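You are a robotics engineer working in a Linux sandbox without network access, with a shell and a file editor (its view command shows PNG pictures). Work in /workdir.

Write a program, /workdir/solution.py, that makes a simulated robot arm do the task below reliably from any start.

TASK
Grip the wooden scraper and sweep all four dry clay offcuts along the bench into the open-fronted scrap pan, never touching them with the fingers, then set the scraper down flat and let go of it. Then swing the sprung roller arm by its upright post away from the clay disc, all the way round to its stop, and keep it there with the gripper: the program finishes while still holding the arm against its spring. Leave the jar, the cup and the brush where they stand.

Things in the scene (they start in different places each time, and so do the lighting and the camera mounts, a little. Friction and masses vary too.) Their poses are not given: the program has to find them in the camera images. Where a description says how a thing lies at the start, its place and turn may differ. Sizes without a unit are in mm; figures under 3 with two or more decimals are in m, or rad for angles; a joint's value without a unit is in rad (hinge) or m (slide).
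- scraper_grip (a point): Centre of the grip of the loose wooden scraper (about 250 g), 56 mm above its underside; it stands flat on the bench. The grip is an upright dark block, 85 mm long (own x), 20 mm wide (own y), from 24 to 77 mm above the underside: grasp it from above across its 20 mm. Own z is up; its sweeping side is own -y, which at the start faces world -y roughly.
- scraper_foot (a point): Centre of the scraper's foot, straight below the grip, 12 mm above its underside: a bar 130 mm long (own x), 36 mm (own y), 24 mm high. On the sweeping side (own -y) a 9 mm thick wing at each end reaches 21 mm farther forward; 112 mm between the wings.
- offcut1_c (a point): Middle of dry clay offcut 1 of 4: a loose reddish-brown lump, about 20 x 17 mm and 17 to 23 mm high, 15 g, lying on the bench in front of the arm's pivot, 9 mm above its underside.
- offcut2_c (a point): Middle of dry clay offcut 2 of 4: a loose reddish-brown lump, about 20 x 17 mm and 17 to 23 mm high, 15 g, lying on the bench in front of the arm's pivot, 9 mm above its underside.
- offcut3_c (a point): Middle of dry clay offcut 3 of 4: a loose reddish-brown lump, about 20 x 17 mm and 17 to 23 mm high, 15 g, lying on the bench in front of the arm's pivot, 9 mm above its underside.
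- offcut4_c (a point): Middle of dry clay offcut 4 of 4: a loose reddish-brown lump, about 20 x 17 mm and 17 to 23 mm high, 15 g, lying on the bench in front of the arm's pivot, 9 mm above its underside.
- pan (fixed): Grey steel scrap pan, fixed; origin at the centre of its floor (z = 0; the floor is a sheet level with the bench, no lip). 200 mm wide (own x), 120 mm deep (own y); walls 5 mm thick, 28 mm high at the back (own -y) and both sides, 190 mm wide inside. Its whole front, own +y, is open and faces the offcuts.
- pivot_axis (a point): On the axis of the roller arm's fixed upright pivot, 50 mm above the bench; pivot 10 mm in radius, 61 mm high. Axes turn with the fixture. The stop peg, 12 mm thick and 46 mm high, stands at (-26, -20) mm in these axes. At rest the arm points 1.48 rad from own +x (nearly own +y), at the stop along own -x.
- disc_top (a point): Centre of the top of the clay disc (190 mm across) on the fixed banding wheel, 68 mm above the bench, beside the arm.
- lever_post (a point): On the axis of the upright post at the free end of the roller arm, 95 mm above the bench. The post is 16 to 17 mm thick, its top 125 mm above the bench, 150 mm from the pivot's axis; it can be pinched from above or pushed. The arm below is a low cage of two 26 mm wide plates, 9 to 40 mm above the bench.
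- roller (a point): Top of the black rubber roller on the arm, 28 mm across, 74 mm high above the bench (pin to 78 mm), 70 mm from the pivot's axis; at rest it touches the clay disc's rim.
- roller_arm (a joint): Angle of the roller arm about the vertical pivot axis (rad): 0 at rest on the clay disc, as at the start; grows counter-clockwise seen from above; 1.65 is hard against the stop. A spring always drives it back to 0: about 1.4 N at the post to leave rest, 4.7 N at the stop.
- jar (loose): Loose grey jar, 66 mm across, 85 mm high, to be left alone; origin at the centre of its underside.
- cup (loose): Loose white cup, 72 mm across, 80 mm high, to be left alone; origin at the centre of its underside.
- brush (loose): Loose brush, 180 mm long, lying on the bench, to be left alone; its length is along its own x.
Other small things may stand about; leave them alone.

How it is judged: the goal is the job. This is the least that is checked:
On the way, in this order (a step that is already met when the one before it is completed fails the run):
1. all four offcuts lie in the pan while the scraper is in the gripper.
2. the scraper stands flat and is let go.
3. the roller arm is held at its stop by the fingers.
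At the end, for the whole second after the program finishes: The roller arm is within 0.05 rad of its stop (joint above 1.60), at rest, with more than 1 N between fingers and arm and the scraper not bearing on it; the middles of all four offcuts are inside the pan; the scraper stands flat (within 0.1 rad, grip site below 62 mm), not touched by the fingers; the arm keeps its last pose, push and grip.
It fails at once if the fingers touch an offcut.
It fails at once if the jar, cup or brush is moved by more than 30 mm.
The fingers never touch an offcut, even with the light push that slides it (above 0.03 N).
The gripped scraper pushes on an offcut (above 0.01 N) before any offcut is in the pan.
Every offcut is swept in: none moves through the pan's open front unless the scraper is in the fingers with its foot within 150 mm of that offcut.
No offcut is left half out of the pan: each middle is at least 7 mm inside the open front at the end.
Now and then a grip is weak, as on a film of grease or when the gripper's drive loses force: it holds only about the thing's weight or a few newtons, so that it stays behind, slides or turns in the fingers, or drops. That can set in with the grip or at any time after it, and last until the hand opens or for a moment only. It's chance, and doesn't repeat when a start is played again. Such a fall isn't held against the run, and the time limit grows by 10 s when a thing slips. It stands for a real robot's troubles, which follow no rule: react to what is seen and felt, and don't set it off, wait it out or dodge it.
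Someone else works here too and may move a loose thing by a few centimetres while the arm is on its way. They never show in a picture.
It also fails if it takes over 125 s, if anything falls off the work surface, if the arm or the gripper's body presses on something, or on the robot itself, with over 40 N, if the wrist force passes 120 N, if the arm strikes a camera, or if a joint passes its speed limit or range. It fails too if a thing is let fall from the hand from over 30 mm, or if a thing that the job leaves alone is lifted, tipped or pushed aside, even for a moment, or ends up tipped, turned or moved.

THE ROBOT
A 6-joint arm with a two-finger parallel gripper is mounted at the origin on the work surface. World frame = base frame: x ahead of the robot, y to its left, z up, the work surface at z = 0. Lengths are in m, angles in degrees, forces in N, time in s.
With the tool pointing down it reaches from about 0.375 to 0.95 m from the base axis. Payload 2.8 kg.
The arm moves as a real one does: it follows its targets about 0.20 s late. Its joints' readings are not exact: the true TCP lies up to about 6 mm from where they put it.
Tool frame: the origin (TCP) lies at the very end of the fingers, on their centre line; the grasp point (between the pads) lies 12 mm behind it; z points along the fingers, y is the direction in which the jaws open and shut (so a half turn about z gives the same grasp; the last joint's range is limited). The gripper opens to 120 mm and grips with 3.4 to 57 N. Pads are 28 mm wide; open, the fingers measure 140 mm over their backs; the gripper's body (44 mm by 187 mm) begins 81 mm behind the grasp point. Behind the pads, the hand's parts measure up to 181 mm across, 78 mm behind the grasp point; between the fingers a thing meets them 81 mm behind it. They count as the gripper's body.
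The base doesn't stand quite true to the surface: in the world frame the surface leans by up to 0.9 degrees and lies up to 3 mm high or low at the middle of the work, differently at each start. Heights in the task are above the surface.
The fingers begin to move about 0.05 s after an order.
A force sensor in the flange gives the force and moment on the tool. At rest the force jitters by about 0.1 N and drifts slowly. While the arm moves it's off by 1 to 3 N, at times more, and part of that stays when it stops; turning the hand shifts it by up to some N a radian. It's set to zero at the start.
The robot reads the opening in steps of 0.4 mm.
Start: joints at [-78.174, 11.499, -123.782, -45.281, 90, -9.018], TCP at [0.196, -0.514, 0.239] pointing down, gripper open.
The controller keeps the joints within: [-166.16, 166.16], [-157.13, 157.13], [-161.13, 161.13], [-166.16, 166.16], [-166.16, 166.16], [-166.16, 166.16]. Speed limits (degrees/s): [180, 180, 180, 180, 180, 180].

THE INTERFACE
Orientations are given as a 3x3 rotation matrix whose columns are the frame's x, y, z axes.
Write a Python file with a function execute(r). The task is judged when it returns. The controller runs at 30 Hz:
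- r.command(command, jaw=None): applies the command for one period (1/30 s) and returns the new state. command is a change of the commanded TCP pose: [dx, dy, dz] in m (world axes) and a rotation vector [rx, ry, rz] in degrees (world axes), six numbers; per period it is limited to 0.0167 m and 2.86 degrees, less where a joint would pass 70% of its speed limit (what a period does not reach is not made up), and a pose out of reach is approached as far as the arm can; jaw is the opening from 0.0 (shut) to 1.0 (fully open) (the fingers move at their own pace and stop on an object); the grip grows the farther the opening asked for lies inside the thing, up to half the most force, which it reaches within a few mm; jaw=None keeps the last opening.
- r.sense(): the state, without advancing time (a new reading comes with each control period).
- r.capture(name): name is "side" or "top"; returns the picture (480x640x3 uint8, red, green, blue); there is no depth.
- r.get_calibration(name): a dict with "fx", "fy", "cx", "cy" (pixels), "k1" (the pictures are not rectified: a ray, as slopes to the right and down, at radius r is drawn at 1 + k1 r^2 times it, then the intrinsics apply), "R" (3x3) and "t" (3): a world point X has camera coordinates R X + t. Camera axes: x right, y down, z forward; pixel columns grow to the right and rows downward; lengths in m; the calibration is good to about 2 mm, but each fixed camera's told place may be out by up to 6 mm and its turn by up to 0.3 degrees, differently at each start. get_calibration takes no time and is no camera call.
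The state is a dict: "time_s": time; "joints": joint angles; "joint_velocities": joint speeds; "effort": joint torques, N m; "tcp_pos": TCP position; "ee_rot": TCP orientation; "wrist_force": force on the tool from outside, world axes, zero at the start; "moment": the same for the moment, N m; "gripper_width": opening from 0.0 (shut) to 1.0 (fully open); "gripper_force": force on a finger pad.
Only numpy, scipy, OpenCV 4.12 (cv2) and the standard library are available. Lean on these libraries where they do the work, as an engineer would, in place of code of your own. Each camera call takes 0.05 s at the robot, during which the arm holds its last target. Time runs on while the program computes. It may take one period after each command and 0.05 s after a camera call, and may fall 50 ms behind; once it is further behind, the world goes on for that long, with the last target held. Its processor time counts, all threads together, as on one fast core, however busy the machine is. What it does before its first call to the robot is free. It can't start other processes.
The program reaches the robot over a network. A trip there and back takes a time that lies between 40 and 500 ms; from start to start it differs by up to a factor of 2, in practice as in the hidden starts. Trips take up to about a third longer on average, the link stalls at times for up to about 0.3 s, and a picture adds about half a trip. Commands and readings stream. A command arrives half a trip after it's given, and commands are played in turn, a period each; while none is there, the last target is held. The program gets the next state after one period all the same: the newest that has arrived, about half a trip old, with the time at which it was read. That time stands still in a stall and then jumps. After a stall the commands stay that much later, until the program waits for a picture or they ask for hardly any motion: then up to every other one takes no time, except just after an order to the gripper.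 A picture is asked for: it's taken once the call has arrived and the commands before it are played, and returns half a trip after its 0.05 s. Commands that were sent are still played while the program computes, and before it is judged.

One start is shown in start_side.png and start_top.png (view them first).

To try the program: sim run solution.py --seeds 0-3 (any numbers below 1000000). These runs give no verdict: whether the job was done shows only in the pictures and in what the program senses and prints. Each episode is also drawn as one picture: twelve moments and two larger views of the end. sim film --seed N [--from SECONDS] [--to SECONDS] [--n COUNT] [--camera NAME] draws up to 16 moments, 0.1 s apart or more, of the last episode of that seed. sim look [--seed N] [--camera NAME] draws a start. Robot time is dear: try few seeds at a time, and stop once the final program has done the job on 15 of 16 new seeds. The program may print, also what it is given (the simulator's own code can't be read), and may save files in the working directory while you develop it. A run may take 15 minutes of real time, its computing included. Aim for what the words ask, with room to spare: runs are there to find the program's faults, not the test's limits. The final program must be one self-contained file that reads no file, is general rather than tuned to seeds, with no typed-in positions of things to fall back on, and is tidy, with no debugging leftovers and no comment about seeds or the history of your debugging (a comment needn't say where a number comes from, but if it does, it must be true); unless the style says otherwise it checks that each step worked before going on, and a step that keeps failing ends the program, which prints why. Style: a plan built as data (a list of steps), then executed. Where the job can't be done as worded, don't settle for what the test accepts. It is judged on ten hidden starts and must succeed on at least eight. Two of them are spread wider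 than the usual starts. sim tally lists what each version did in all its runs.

View /workdir/start_side.png

View /workdir/start_top.png

```bash
cd /workdir; ls -la; sim --help; sim run --help; sim look --help; sim film --help; nproc; python3 -c "import matplotlib; print(1)"
```

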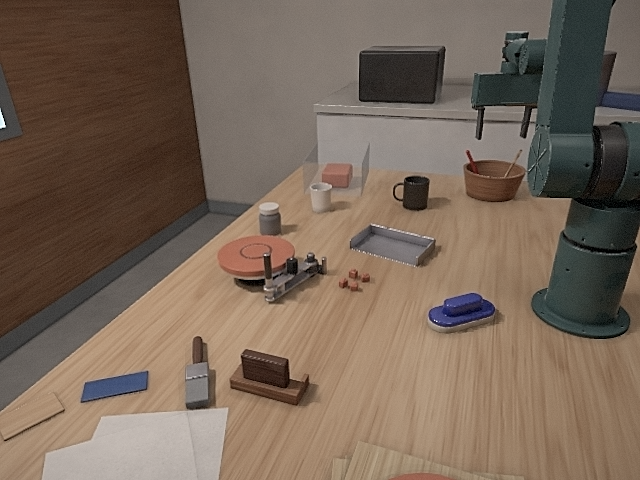

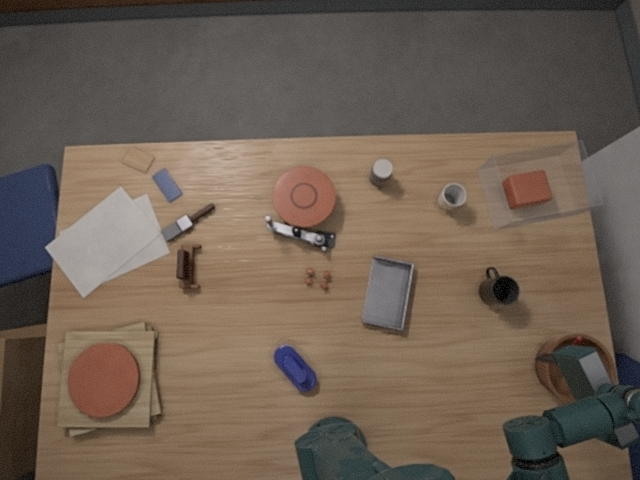

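```text
total 860
drwxr-xr-x  3 agent agent   4096 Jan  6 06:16 .
drwxr-xr-x 23 root  root    4096 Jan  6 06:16 ..
drwxr-xr-x  2 agent agent   4096 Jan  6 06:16 pics
-rw-r--r--  1 agent agent 441991 Jan  1  1970 start_side.png
-rw-r--r--  1 agent agent 424109 Jan  1  1970 start_top.png
usage: sim [-h] {run,look,film,tally} ...

positional arguments:
  {run,look,film,tally}

options:
  -h, --help            show this help message and exit
usage: sim run [-h] [--seeds SEEDS] [--film] program

positional arguments:
  program

options:
  -h, --help     show this help message and exit
  --seeds SEEDS
  --film
usage: sim look [-h] [--seed SEED] [--camera CAMERA]

options:
  -h, --help       show this help message and exit
  --seed SEED
  --camera CAMERA
usage: sim film [-h] [--seed SEED] [--from START] [--to STOP] [--n N]
                [--camera CAMERA]

options:
  -h, --help       show this help message and exit
  --seed SEED
  --from START
  --to STOP
  --n N
  --camera CAMERA
4
Traceback (most recent call last):
  File "<string>", line 1, in <module>
    import matplotlib; print(1)
    ^^^^^^^^^^^^^^^^^
ModuleNotFoundError: No module named 'matplotlib'
```

```bash
cd /workdir; ls pics; for s in 0 1; do sim look --seed $s; done; sim look --seed 0 --camera top; ls pics; sim tally; python3 -V; python3 -c "import scipy,numpy,cv2; print(scipy.__version__,numpy.__version__,cv2.__version__)"
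```

```text
picture: /workdir/pics/look_1.png
picture: /workdir/pics/look_2.png
picture: /workdir/pics/look_3.png
look_1.png
look_2.png
look_3.png
no runs yet
Python 3.13.15
1.16.1 2.3.5 4.12.0
```

View /workdir/pics/look_1.png

View /workdir/pics/look_2.png

View /workdir/pics/look_3.png

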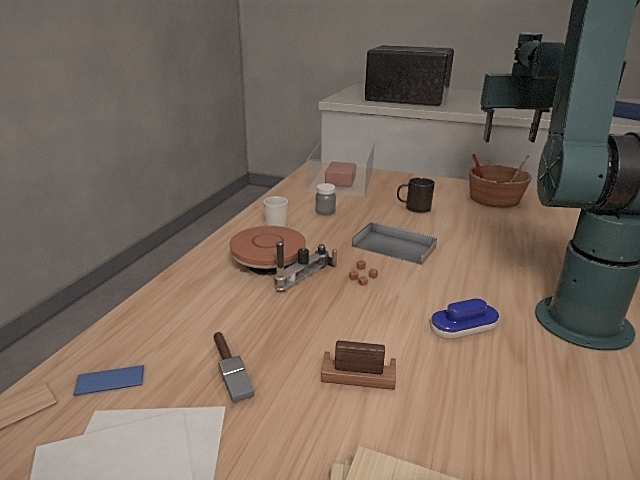

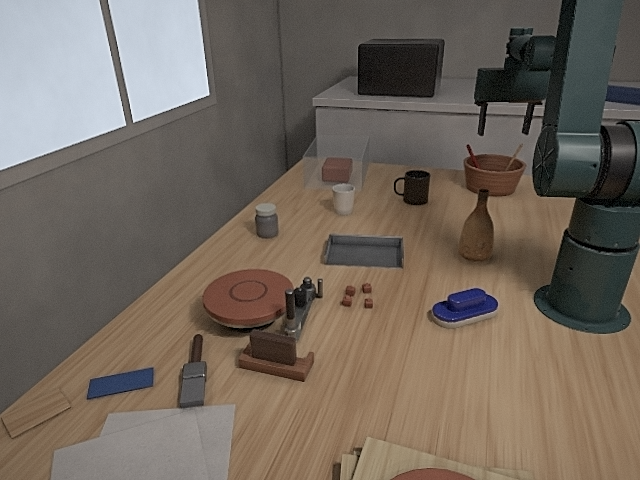

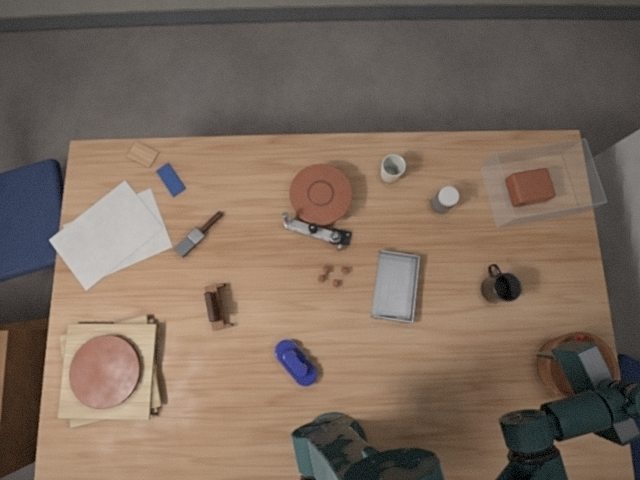

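```bash
cd /workdir; mkdir -p data dev; cat > dev/grab.py <<'E'
import numpy as np, pickle, os, time
def execute(r):
    d={'cal':{n:r.get_calibration(n) for n in('side','top')},'s':r.sense()}
    d['side']=[r.capture('side') for _ in range(2)]
    d['top']=[r.capture('top') for _ in range(2)]
    s=r.command([0]*6)
    n=len([f for f in os.listdir('/workdir/data') if f.startswith('g')])
    pickle.dump(d,open('/workdir/data/g%02d.pkl'%n,'wb'))
    print(n,s['time_s'])
    if n==0: print(d['cal'],s)
E
sim run dev/grab.py --seeds 0-3; ls data
```

```text
seed 0: ran (2.98 s)
  peaks (forces smoothed over 0.04 s; joint_speed as a share of its limit): {'wrist_N': 0.13, 'joint_speed': 0.0}
  printed:
    0 1.4417
    {'side': {'fx': 482.75139953496705, 'fy': 482.75139953496705, 'cx': 315.26143906451875, 'cy': 244.05255001786045, 'k1': 0.04162205210326732, 'R': array([[-0.93739728, -0.34795714,  0.01456609],
           [-0.17378847,  0.43112216, -0.88539892],
           [ 0.30180111, -0.83250196, -0.46460368]]), 't': array([0.56230544, 0.16269635, 1.03185746])}, 'top': {'fx': 396.4487221293753, 'fy': 396.4487221293753, 'cx': 319.8272187870184, 'cy': 236.6999277656231, 'k1': -0.03471258855607793, 'R': array([[-0.02564678, -0.99961563, -0.01052808],
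           [-0.97813866,  0.02726704, -0.20615836],
           [ 0.20636619,  0.00501062, -0.978462  ]]), 't': array([0.04231876, 0.5931821 , 1.10447365])}} {'time_s': 1.4417, 'joints': array([ -78.17161782,   11.77488558, -123.79740359,  -45.0159329 ,
             90.00118948,   -9.01768245]), 'joint_velocities': array([-0.11834521,  0.06268298,  0.15300656, -0.17520108, -0.0272383 ,
            0.15512019]), 'effort': array([-2.04861633e-01, -2.30466183e+01,  2.48756742e+01, -3.86031799e+00,
           -1.24176991e-03,  9.12224520e-04]), 'tcp_pos': array([ 0.19540109, -0.5123255 ,  0.23485578]), 'ee_rot': array([[ 0.35584889, -0.93454143, -0.00197006],
           [-0.93449433, -0.355851  ,  0.00950817],
           [-0.00958683, -0.00154246, -0.99995286]]), 'wrist_force': array([-0.22398036, -0.54987551, -0.29184341]), 'moment': array([-0.01743292, -0.00811833, -0.00812016]), 'gripper_force': 0.0, 'gripper_width': 0.9997834776815455}
seed 1: ran (3.5 s)
  peaks (forces smoothed over 0.04 s; joint_speed as a share of its limit): {'wrist_N': 1.05, 'joint_speed': 0.01}
  printed:
    1 1.9
seed 2: ran (3.53 s)
  peaks (forces smoothed over 0.04 s; joint_speed as a share of its limit): {'wrist_N': 0.13, 'joint_speed': 0.0}
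  printed:
    2 1.925
seed 3: ran (2.95 s)
  peaks (forces smoothed over 0.04 s; joint_speed as a share of its limit): {'wrist_N': 0.26, 'joint_speed': 0.0}
  printed:
    3 1.4167
seed 0 drawn, picture: /workdir/pics/film_4_0.png
seed 1 drawn, picture: /workdir/pics/film_4_1.png
seed 2 drawn, picture: /workdir/pics/film_4_2.png
seed 3 drawn, picture: /workdir/pics/film_4_3.png
4 run
g00.pkl
g01.pkl
g02.pkl
g03.pkl
```

```bash
cd /workdir; sim run dev/grab.py --seeds 4-15 | grep -v picture | grep -v peaks | tr '\n' ' '; cat > dev/mont.py <<'E'
import pickle,cv2,numpy as np,glob
fs=sorted(glob.glob('data/g*.pkl'))
for cam,(x0,x1,y0,y1) in (('top',(130,530,130,400)),('side',(140,540,170,440))):
    ims=[pickle.load(open(f,'rb'))[cam][0][y0:y1,x0:x1,::-1] for f in fs]
    cv2.imwrite('pics/m_%s.png'%cam,np.vstack([np.hstack(ims[i:i+4]) for i in range(0,16,4)]))
for f in fs:
    d=pickle.load(open(f,'rb'))
    print([ (np.round(-c['R'].T@c['t'],3),round(c['fx']),round(c['k1'],3)) for c in d['cal'].values()], d['s']['tcp_pos'].round(4), np.std(d['top'][0].astype(float)-d['top'][1]).round(2), np.std(d['side'][0].astype(float)-d['side'][1]).round(2))
E
python3 dev/mont.py
```

View /workdir/pics/m_top.png

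View /workdir/pics/m_side.png

```text
seed 4: ran (3.88 s)   printed:     5 2.2167 seed 5: ran (3.13 s)   printed:     7 1.575 seed 6: ran (3.33 s)   printed:     6 1.7667 seed 7: ran (3.36 s)   printed:     4 1.775 seed 8: ran (3.63 s)   printed:     8 2.0 seed 9: ran (3.12 s)   printed:     10 1.575 seed 10: ran (4.33 s)   printed:     11 2.5917 seed 11: ran (3.18 s)   printed:     9 1.625 seed 12: ran (3.77 s)   printed:     12 2.1333 seed 13: ran (3.08 s)   printed:     13 1.5417 seed 14: ran (3.34 s)   printed:     14 1.7667 seed 15: ran (3.58 s)   printed:     15 1.9333 12 run [(array([0.244, 0.985, 0.615]), 483, 0.042), (array([0.353, 0.021, 1.203]), 396, -0.035)] [ 0.1954 -0.5123  0.2348] 3.91 3.49
[(array([0.251, 1.004, 0.622]), 483, 0.042), (array([0.351, 0.042, 1.225]), 396, -0.035)] [ 0.1946 -0.5091  0.2318] 3.74 3.77
[(array([0.238, 1.001, 0.649]), 483, 0.042), (array([0.344, 0.045, 1.226]), 396, -0.035)] [ 0.1954 -0.5123  0.2348] 4.21 3.52
[(array([0.214, 1.011, 0.602]), 483, 0.042), (array([0.342, 0.036, 1.222]), 396, -0.035)] [ 0.1949 -0.5096  0.2344] 4.1 3.71
[(array([0.221, 0.978, 0.635]), 483, 0.042), (array([0.324, 0.017, 1.205]), 396, -0.035)] [ 0.1947 -0.509   0.2318] 3.95 3.72
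[(array([0.265, 0.979, 0.637]), 483, 0.042), (array([0.347, 0.031, 1.23 ]), 396, -0.035)] [ 0.1946 -0.5091  0.2318] 3.87 3.68
[(array([0.251, 0.989, 0.626]), 483, 0.042), (array([0.386, 0.024, 1.22 ]), 396, -0.035)] [ 0.1946 -0.5091  0.2318] 3.91 3.75
[(array([0.227, 0.993, 0.636]), 483, 0.042), (array([0.346, 0.037, 1.212]), 396, -0.035)] [ 0.1948 -0.5096  0.2344] 4.27 3.52
[(array([0.262, 0.992, 0.643]), 483, 0.042), (array([0.374, 0.051, 1.219]), 396, -0.035)] [ 0.1954 -0.5128  0.2374] 4.57 3.66
[(array([0.247, 0.991, 0.638]), 483, 0.042), (array([0.335, 0.039, 1.228]), 396, -0.035)] [ 0.1947 -0.5091  0.2318] 3.93 3.95
[(array([0.263, 1.01 , 0.625]), 483, 0.042), (array([0.358, 0.047, 1.228]), 396, -0.035)] [ 0.1946 -0.5091  0.2318] 4.02 3.55
[(array([0.267, 1.005, 0.654]), 483, 0.042), (array([0.385, 0.024, 1.236]), 396, -0.035)] [ 0.1953 -0.5123  0.2348] 4.24 3.4
[(array([0.221, 1.013, 0.628]), 483, 0.042), (array([0.343, 0.057, 1.214]), 396, -0.035)] [ 0.1948 -0.5096  0.2344] 3.98 3.94
[(array([0.236, 0.994, 0.642]), 483, 0.042), (array([0.381, 0.033, 1.23 ]), 396, -0.035)] [ 0.1947 -0.5091  0.2318] 4.13 3.62
[(array([0.231, 0.99 , 0.615]), 483, 0.042), (array([0.358, 0.048, 1.218]), 396, -0.035)] [ 0.1947 -0.509   0.2317] 4.39 4.62
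[(array([0.237, 0.994, 0.642]), 483, 0.042), (array([0.34 , 0.031, 1.224]), 396, -0.035)] [ 0.1947 -0.509   0.2318] 3.82 4.11
```

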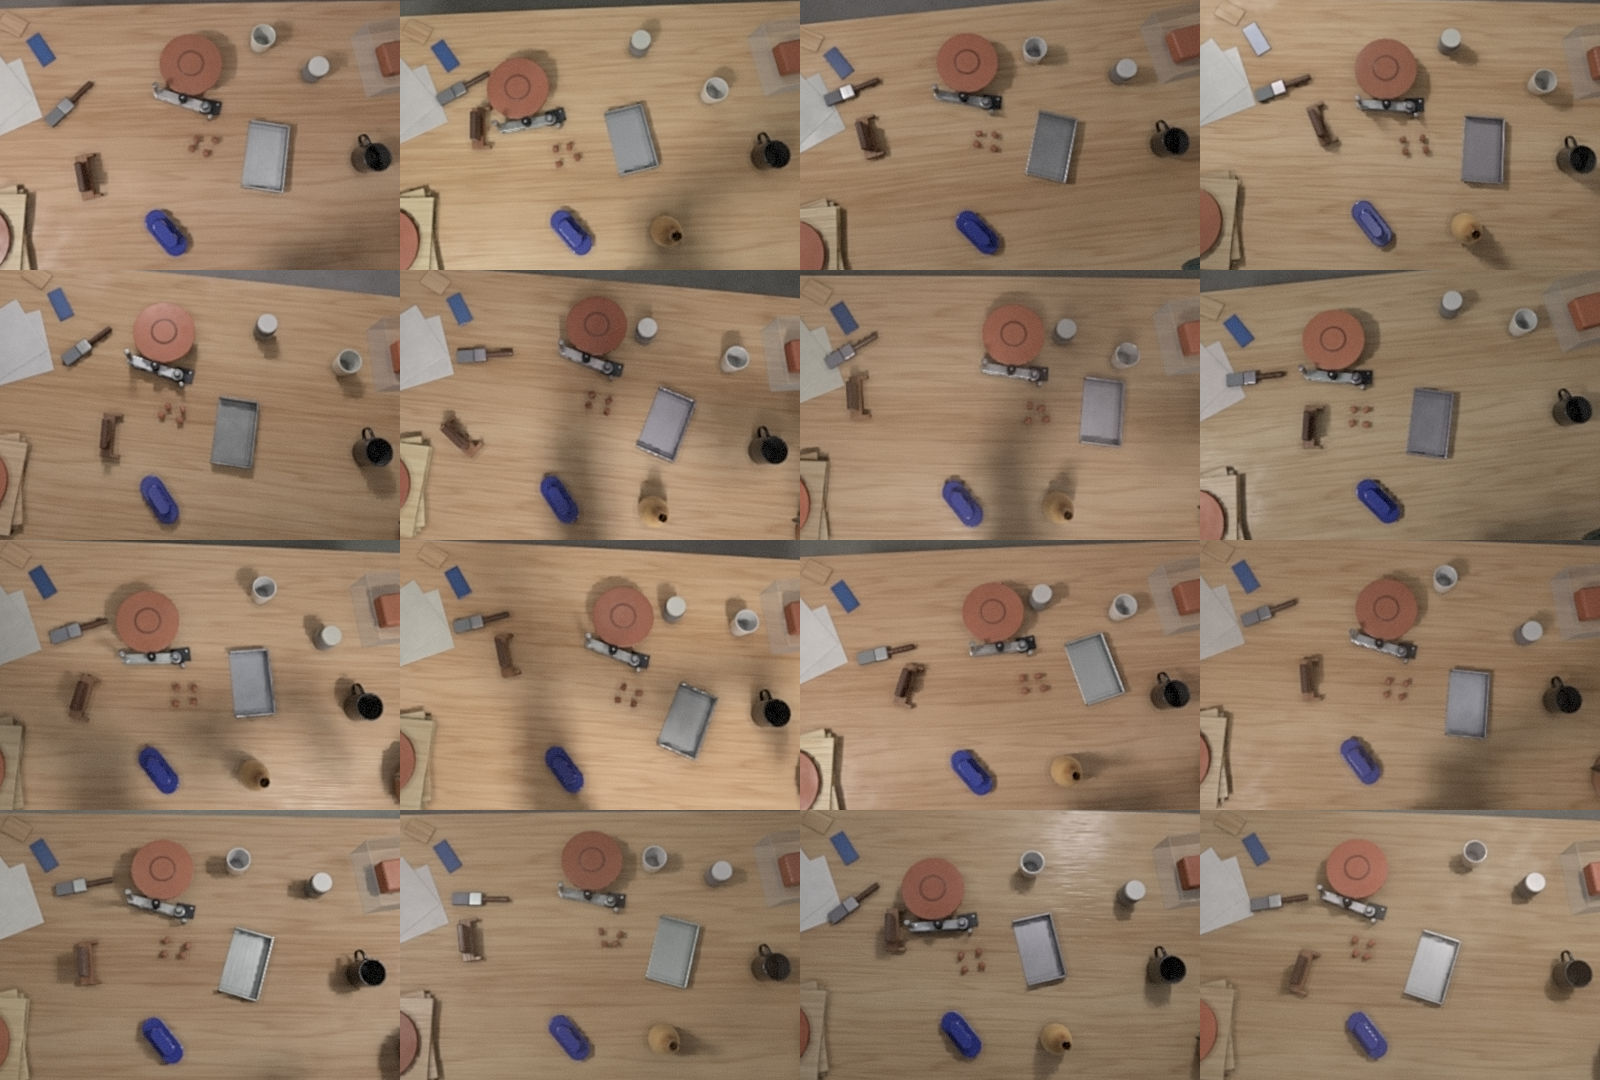

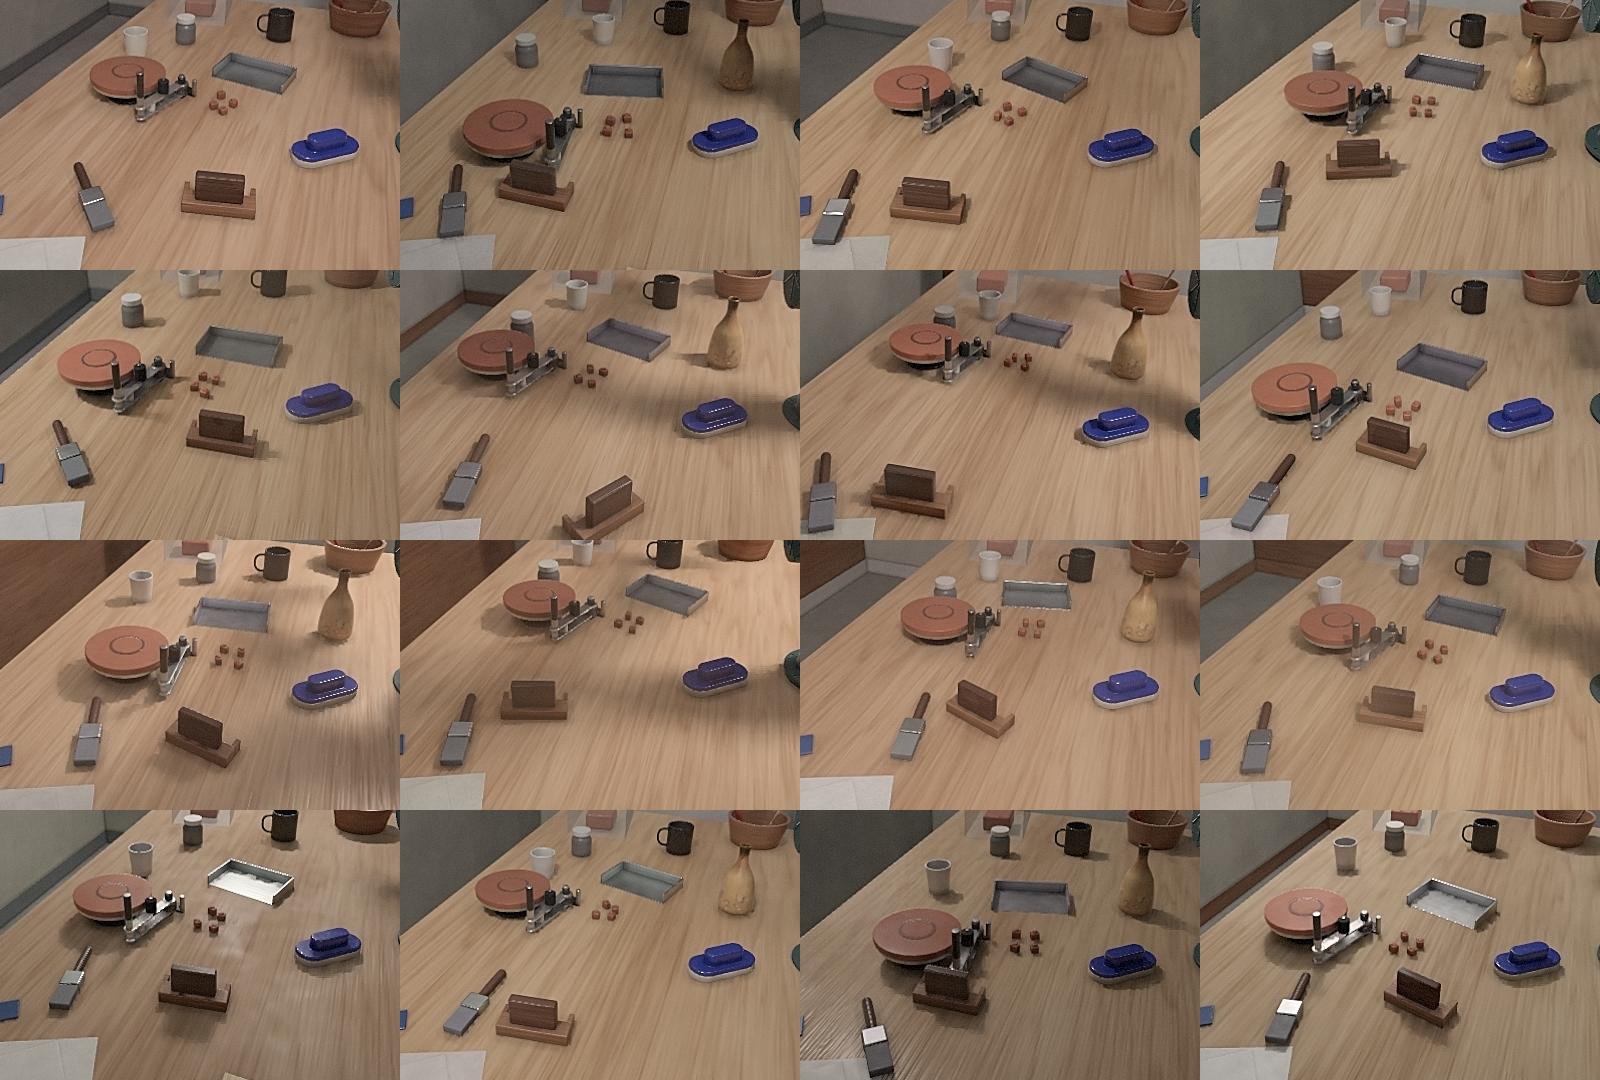

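```bash
cd /workdir; cat > dev/common.py <<'E'
import pickle,cv2,numpy as np,glob
def load(i): return pickle.load(open('/workdir/data/g%02d.pkl'%i,'rb'))
def proj(c,X):
    X=np.asarray(X,float);p=X@c['R'].T+c['t'];u=p[...,:2]/p[...,2:];u=u*(1+c['k1']*(u**2).sum(-1,keepdims=True))
    return u*[c['fx'],c['fy']]+[c['cx'],c['cy']]
def ortho(im,c,z,xr,yr,res):
    xs=np.arange(xr[1],xr[0],-res);ys=np.arange(yr[1],yr[0],-res)
    X,Y=np.meshgrid(xs,ys,indexing='ij');uv=proj(c,np.dstack([X,Y,X*0+z])).astype(np.float32)
    return cv2.remap(im,uv[...,0],uv[...,1],cv2.INTER_CUBIC)
def avg(d,n): return np.mean(d[n],0).astype(np.uint8)
E
cat > dev/z.py <<'E'
from common import *
rows=[]
for i,(a,b) in ((1,((185,200),(190,240))),(12,((205,200),(205,205)))):
    d=load(i)
    t=avg(d,'top')[a[1]-20:a[1]+120,a[0]:a[0]+220];s=avg(d,'side')[b[1]:b[1]+140,b[0]:b[0]+220]
    rows.append(cv2.resize(np.hstack([t,s]),None,fx=4,fy=4,interpolation=cv2.INTER_CUBIC))
cv2.imwrite('/workdir/pics/z.png',np.vstack(rows)[...,::-1])
ims=[]
for i in (0,1,5,14):
    d=load(i);o=ortho(avg(d,'top'),d['cal']['top'],0.02,(0.2,0.95),(-0.45,0.55),0.00125)
    for k in range(0,800,80):o[:,k]=o[:,k]//2
    for k in range(40,600,80):o[k]=o[k]//2
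    ims.append(o[:600,:800])
cv2.imwrite('/workdir/pics/z2.png',np.vstack([np.hstack(ims[:2]),np.hstack(ims[2:])])[...,::-1])
E
python3 dev/z.py
```

View /workdir/pics/z.png

View /workdir/pics/z2.png

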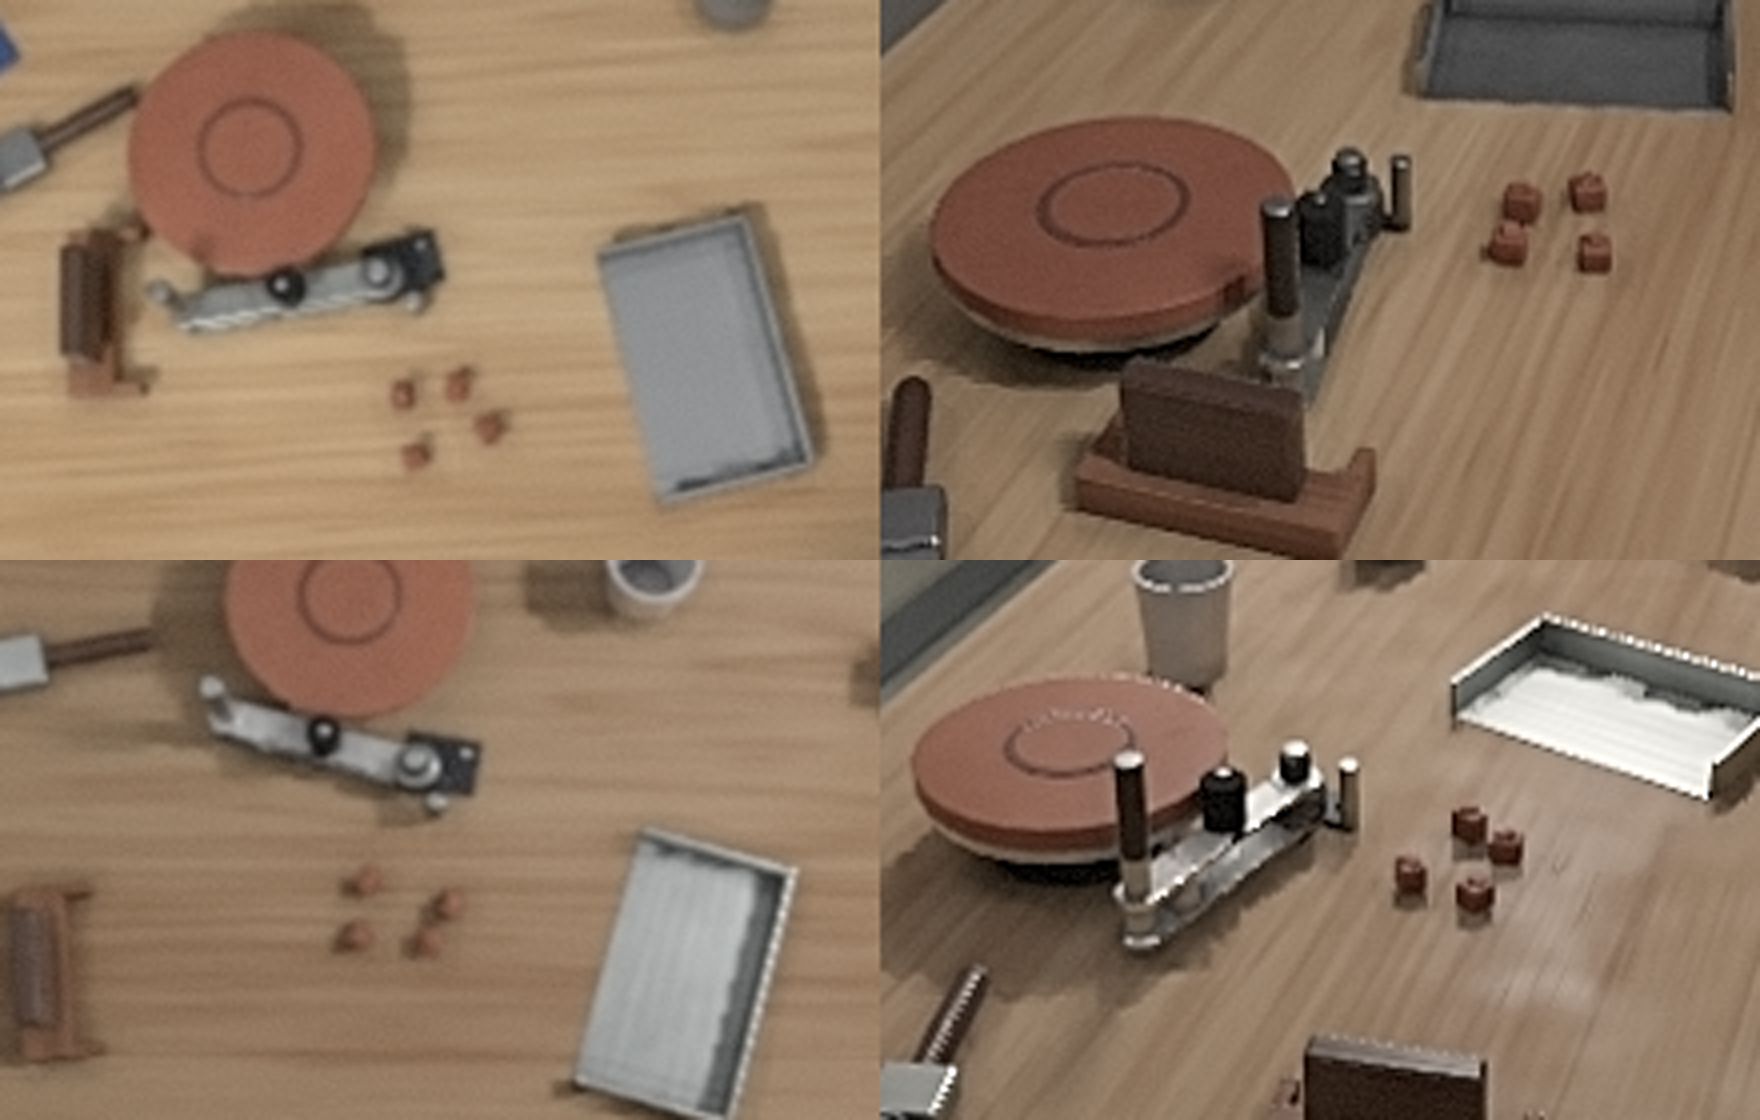

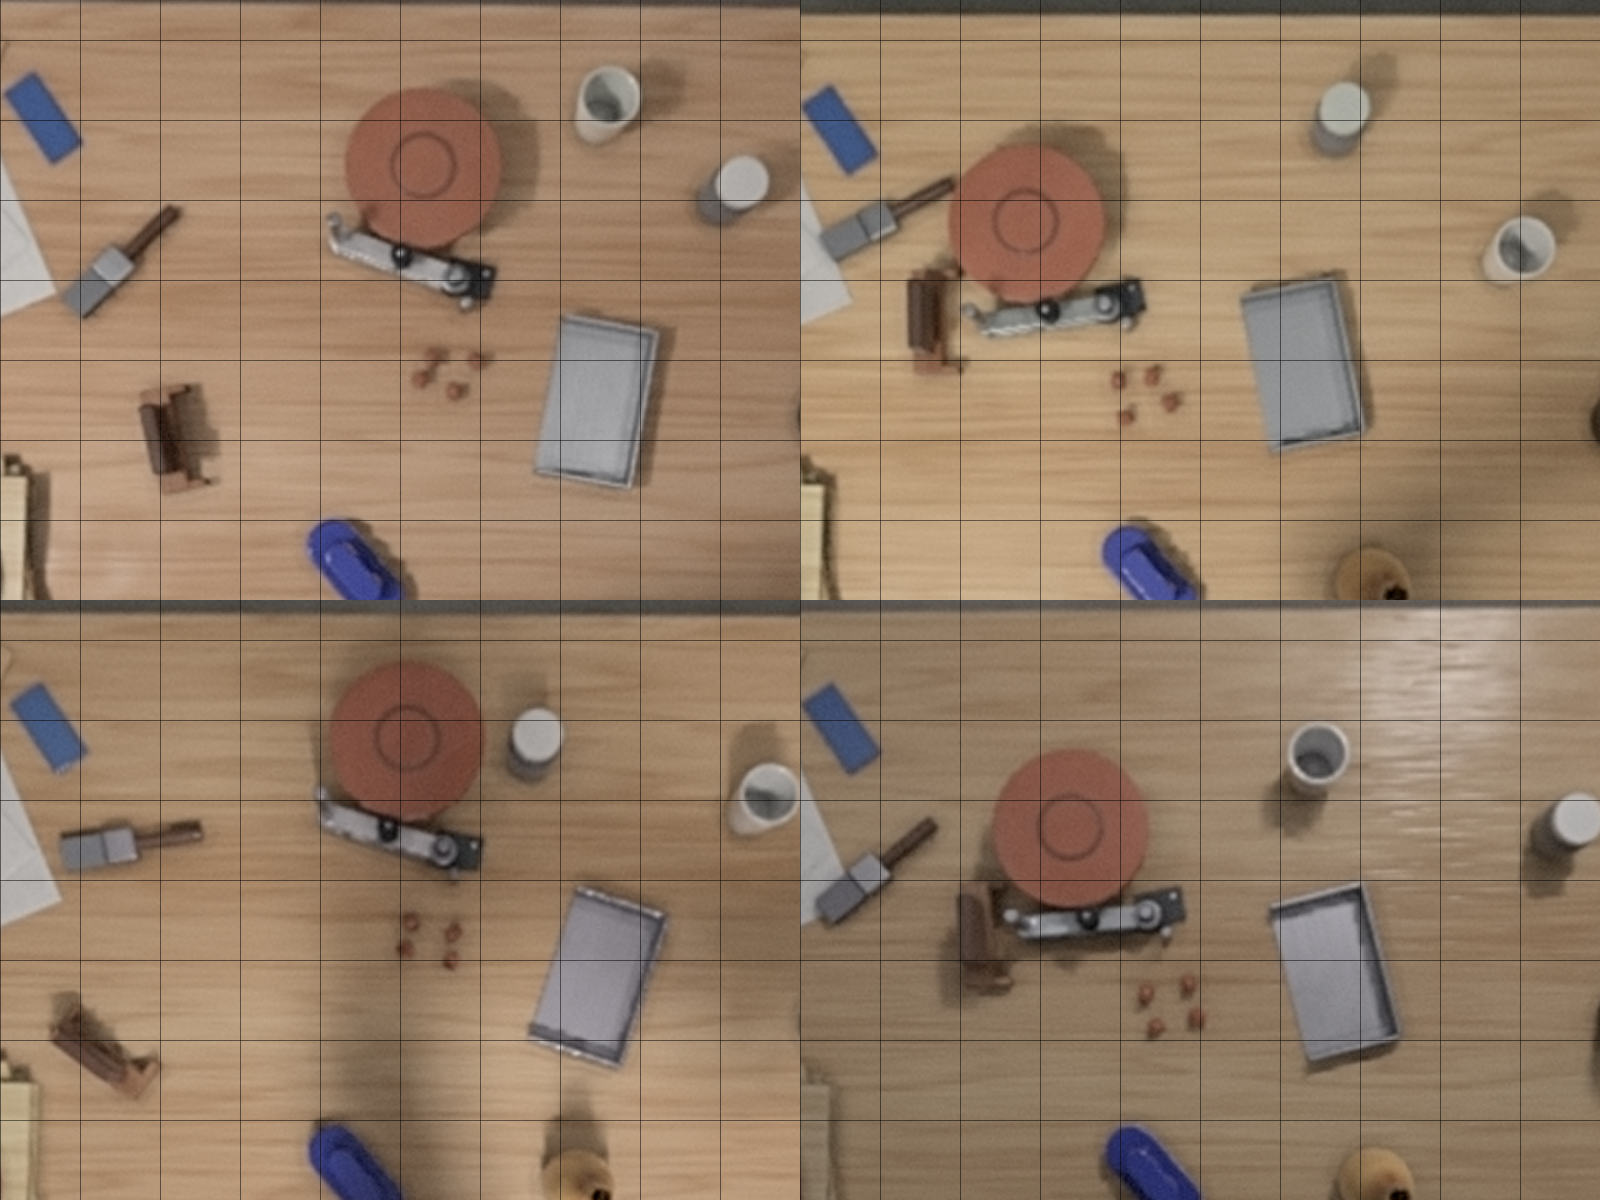

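```bash
cd /workdir; cat > dev/z.py <<'E'
from common import *
rows=[]
for i in (1,5,12,14,11):
    d=load(i);r=[]
    for cam,(x0,x1,y0,y1) in (('top',(160,450,160,340)),('side',(190,460,220,400))):
        im=cv2.GaussianBlur(d[cam][0].astype(np.float32),(0,0),0.7)
        L=np.log(im+8);a=L[...,0]-L[...,1];b=L[...,1]-L[...,2];l=L.mean(2)
        m=[np.median(v[y0:y1,x0:x1]) for v in (l,a,b)];print(i,cam,np.round(m,2))
        r+=[np.clip(128+k*(v-mm),0,255)[y0:y1,x0:x1] for v,mm,k in zip((l,a,b),m,(100,400,400))]
    rows.append(np.hstack(r))
cv2.imwrite('/workdir/pics/z.png',np.vstack(rows).astype(np.uint8))
E
python3 dev/z.py
```

View /workdir/pics/z.png

```text
1 top [5.01 0.17 0.24]
1 side [4.78 0.18 0.22]
5 top [4.92 0.18 0.22]
5 side [4.88 0.19 0.2 ]
12 top [4.86 0.18 0.21]
12 side [4.86 0.16 0.17]
14 top [4.84 0.15 0.2 ]
14 side [4.73 0.17 0.2 ]
11 top [4.86 0.19 0.23]
11 side [4.97 0.18 0.21]
```

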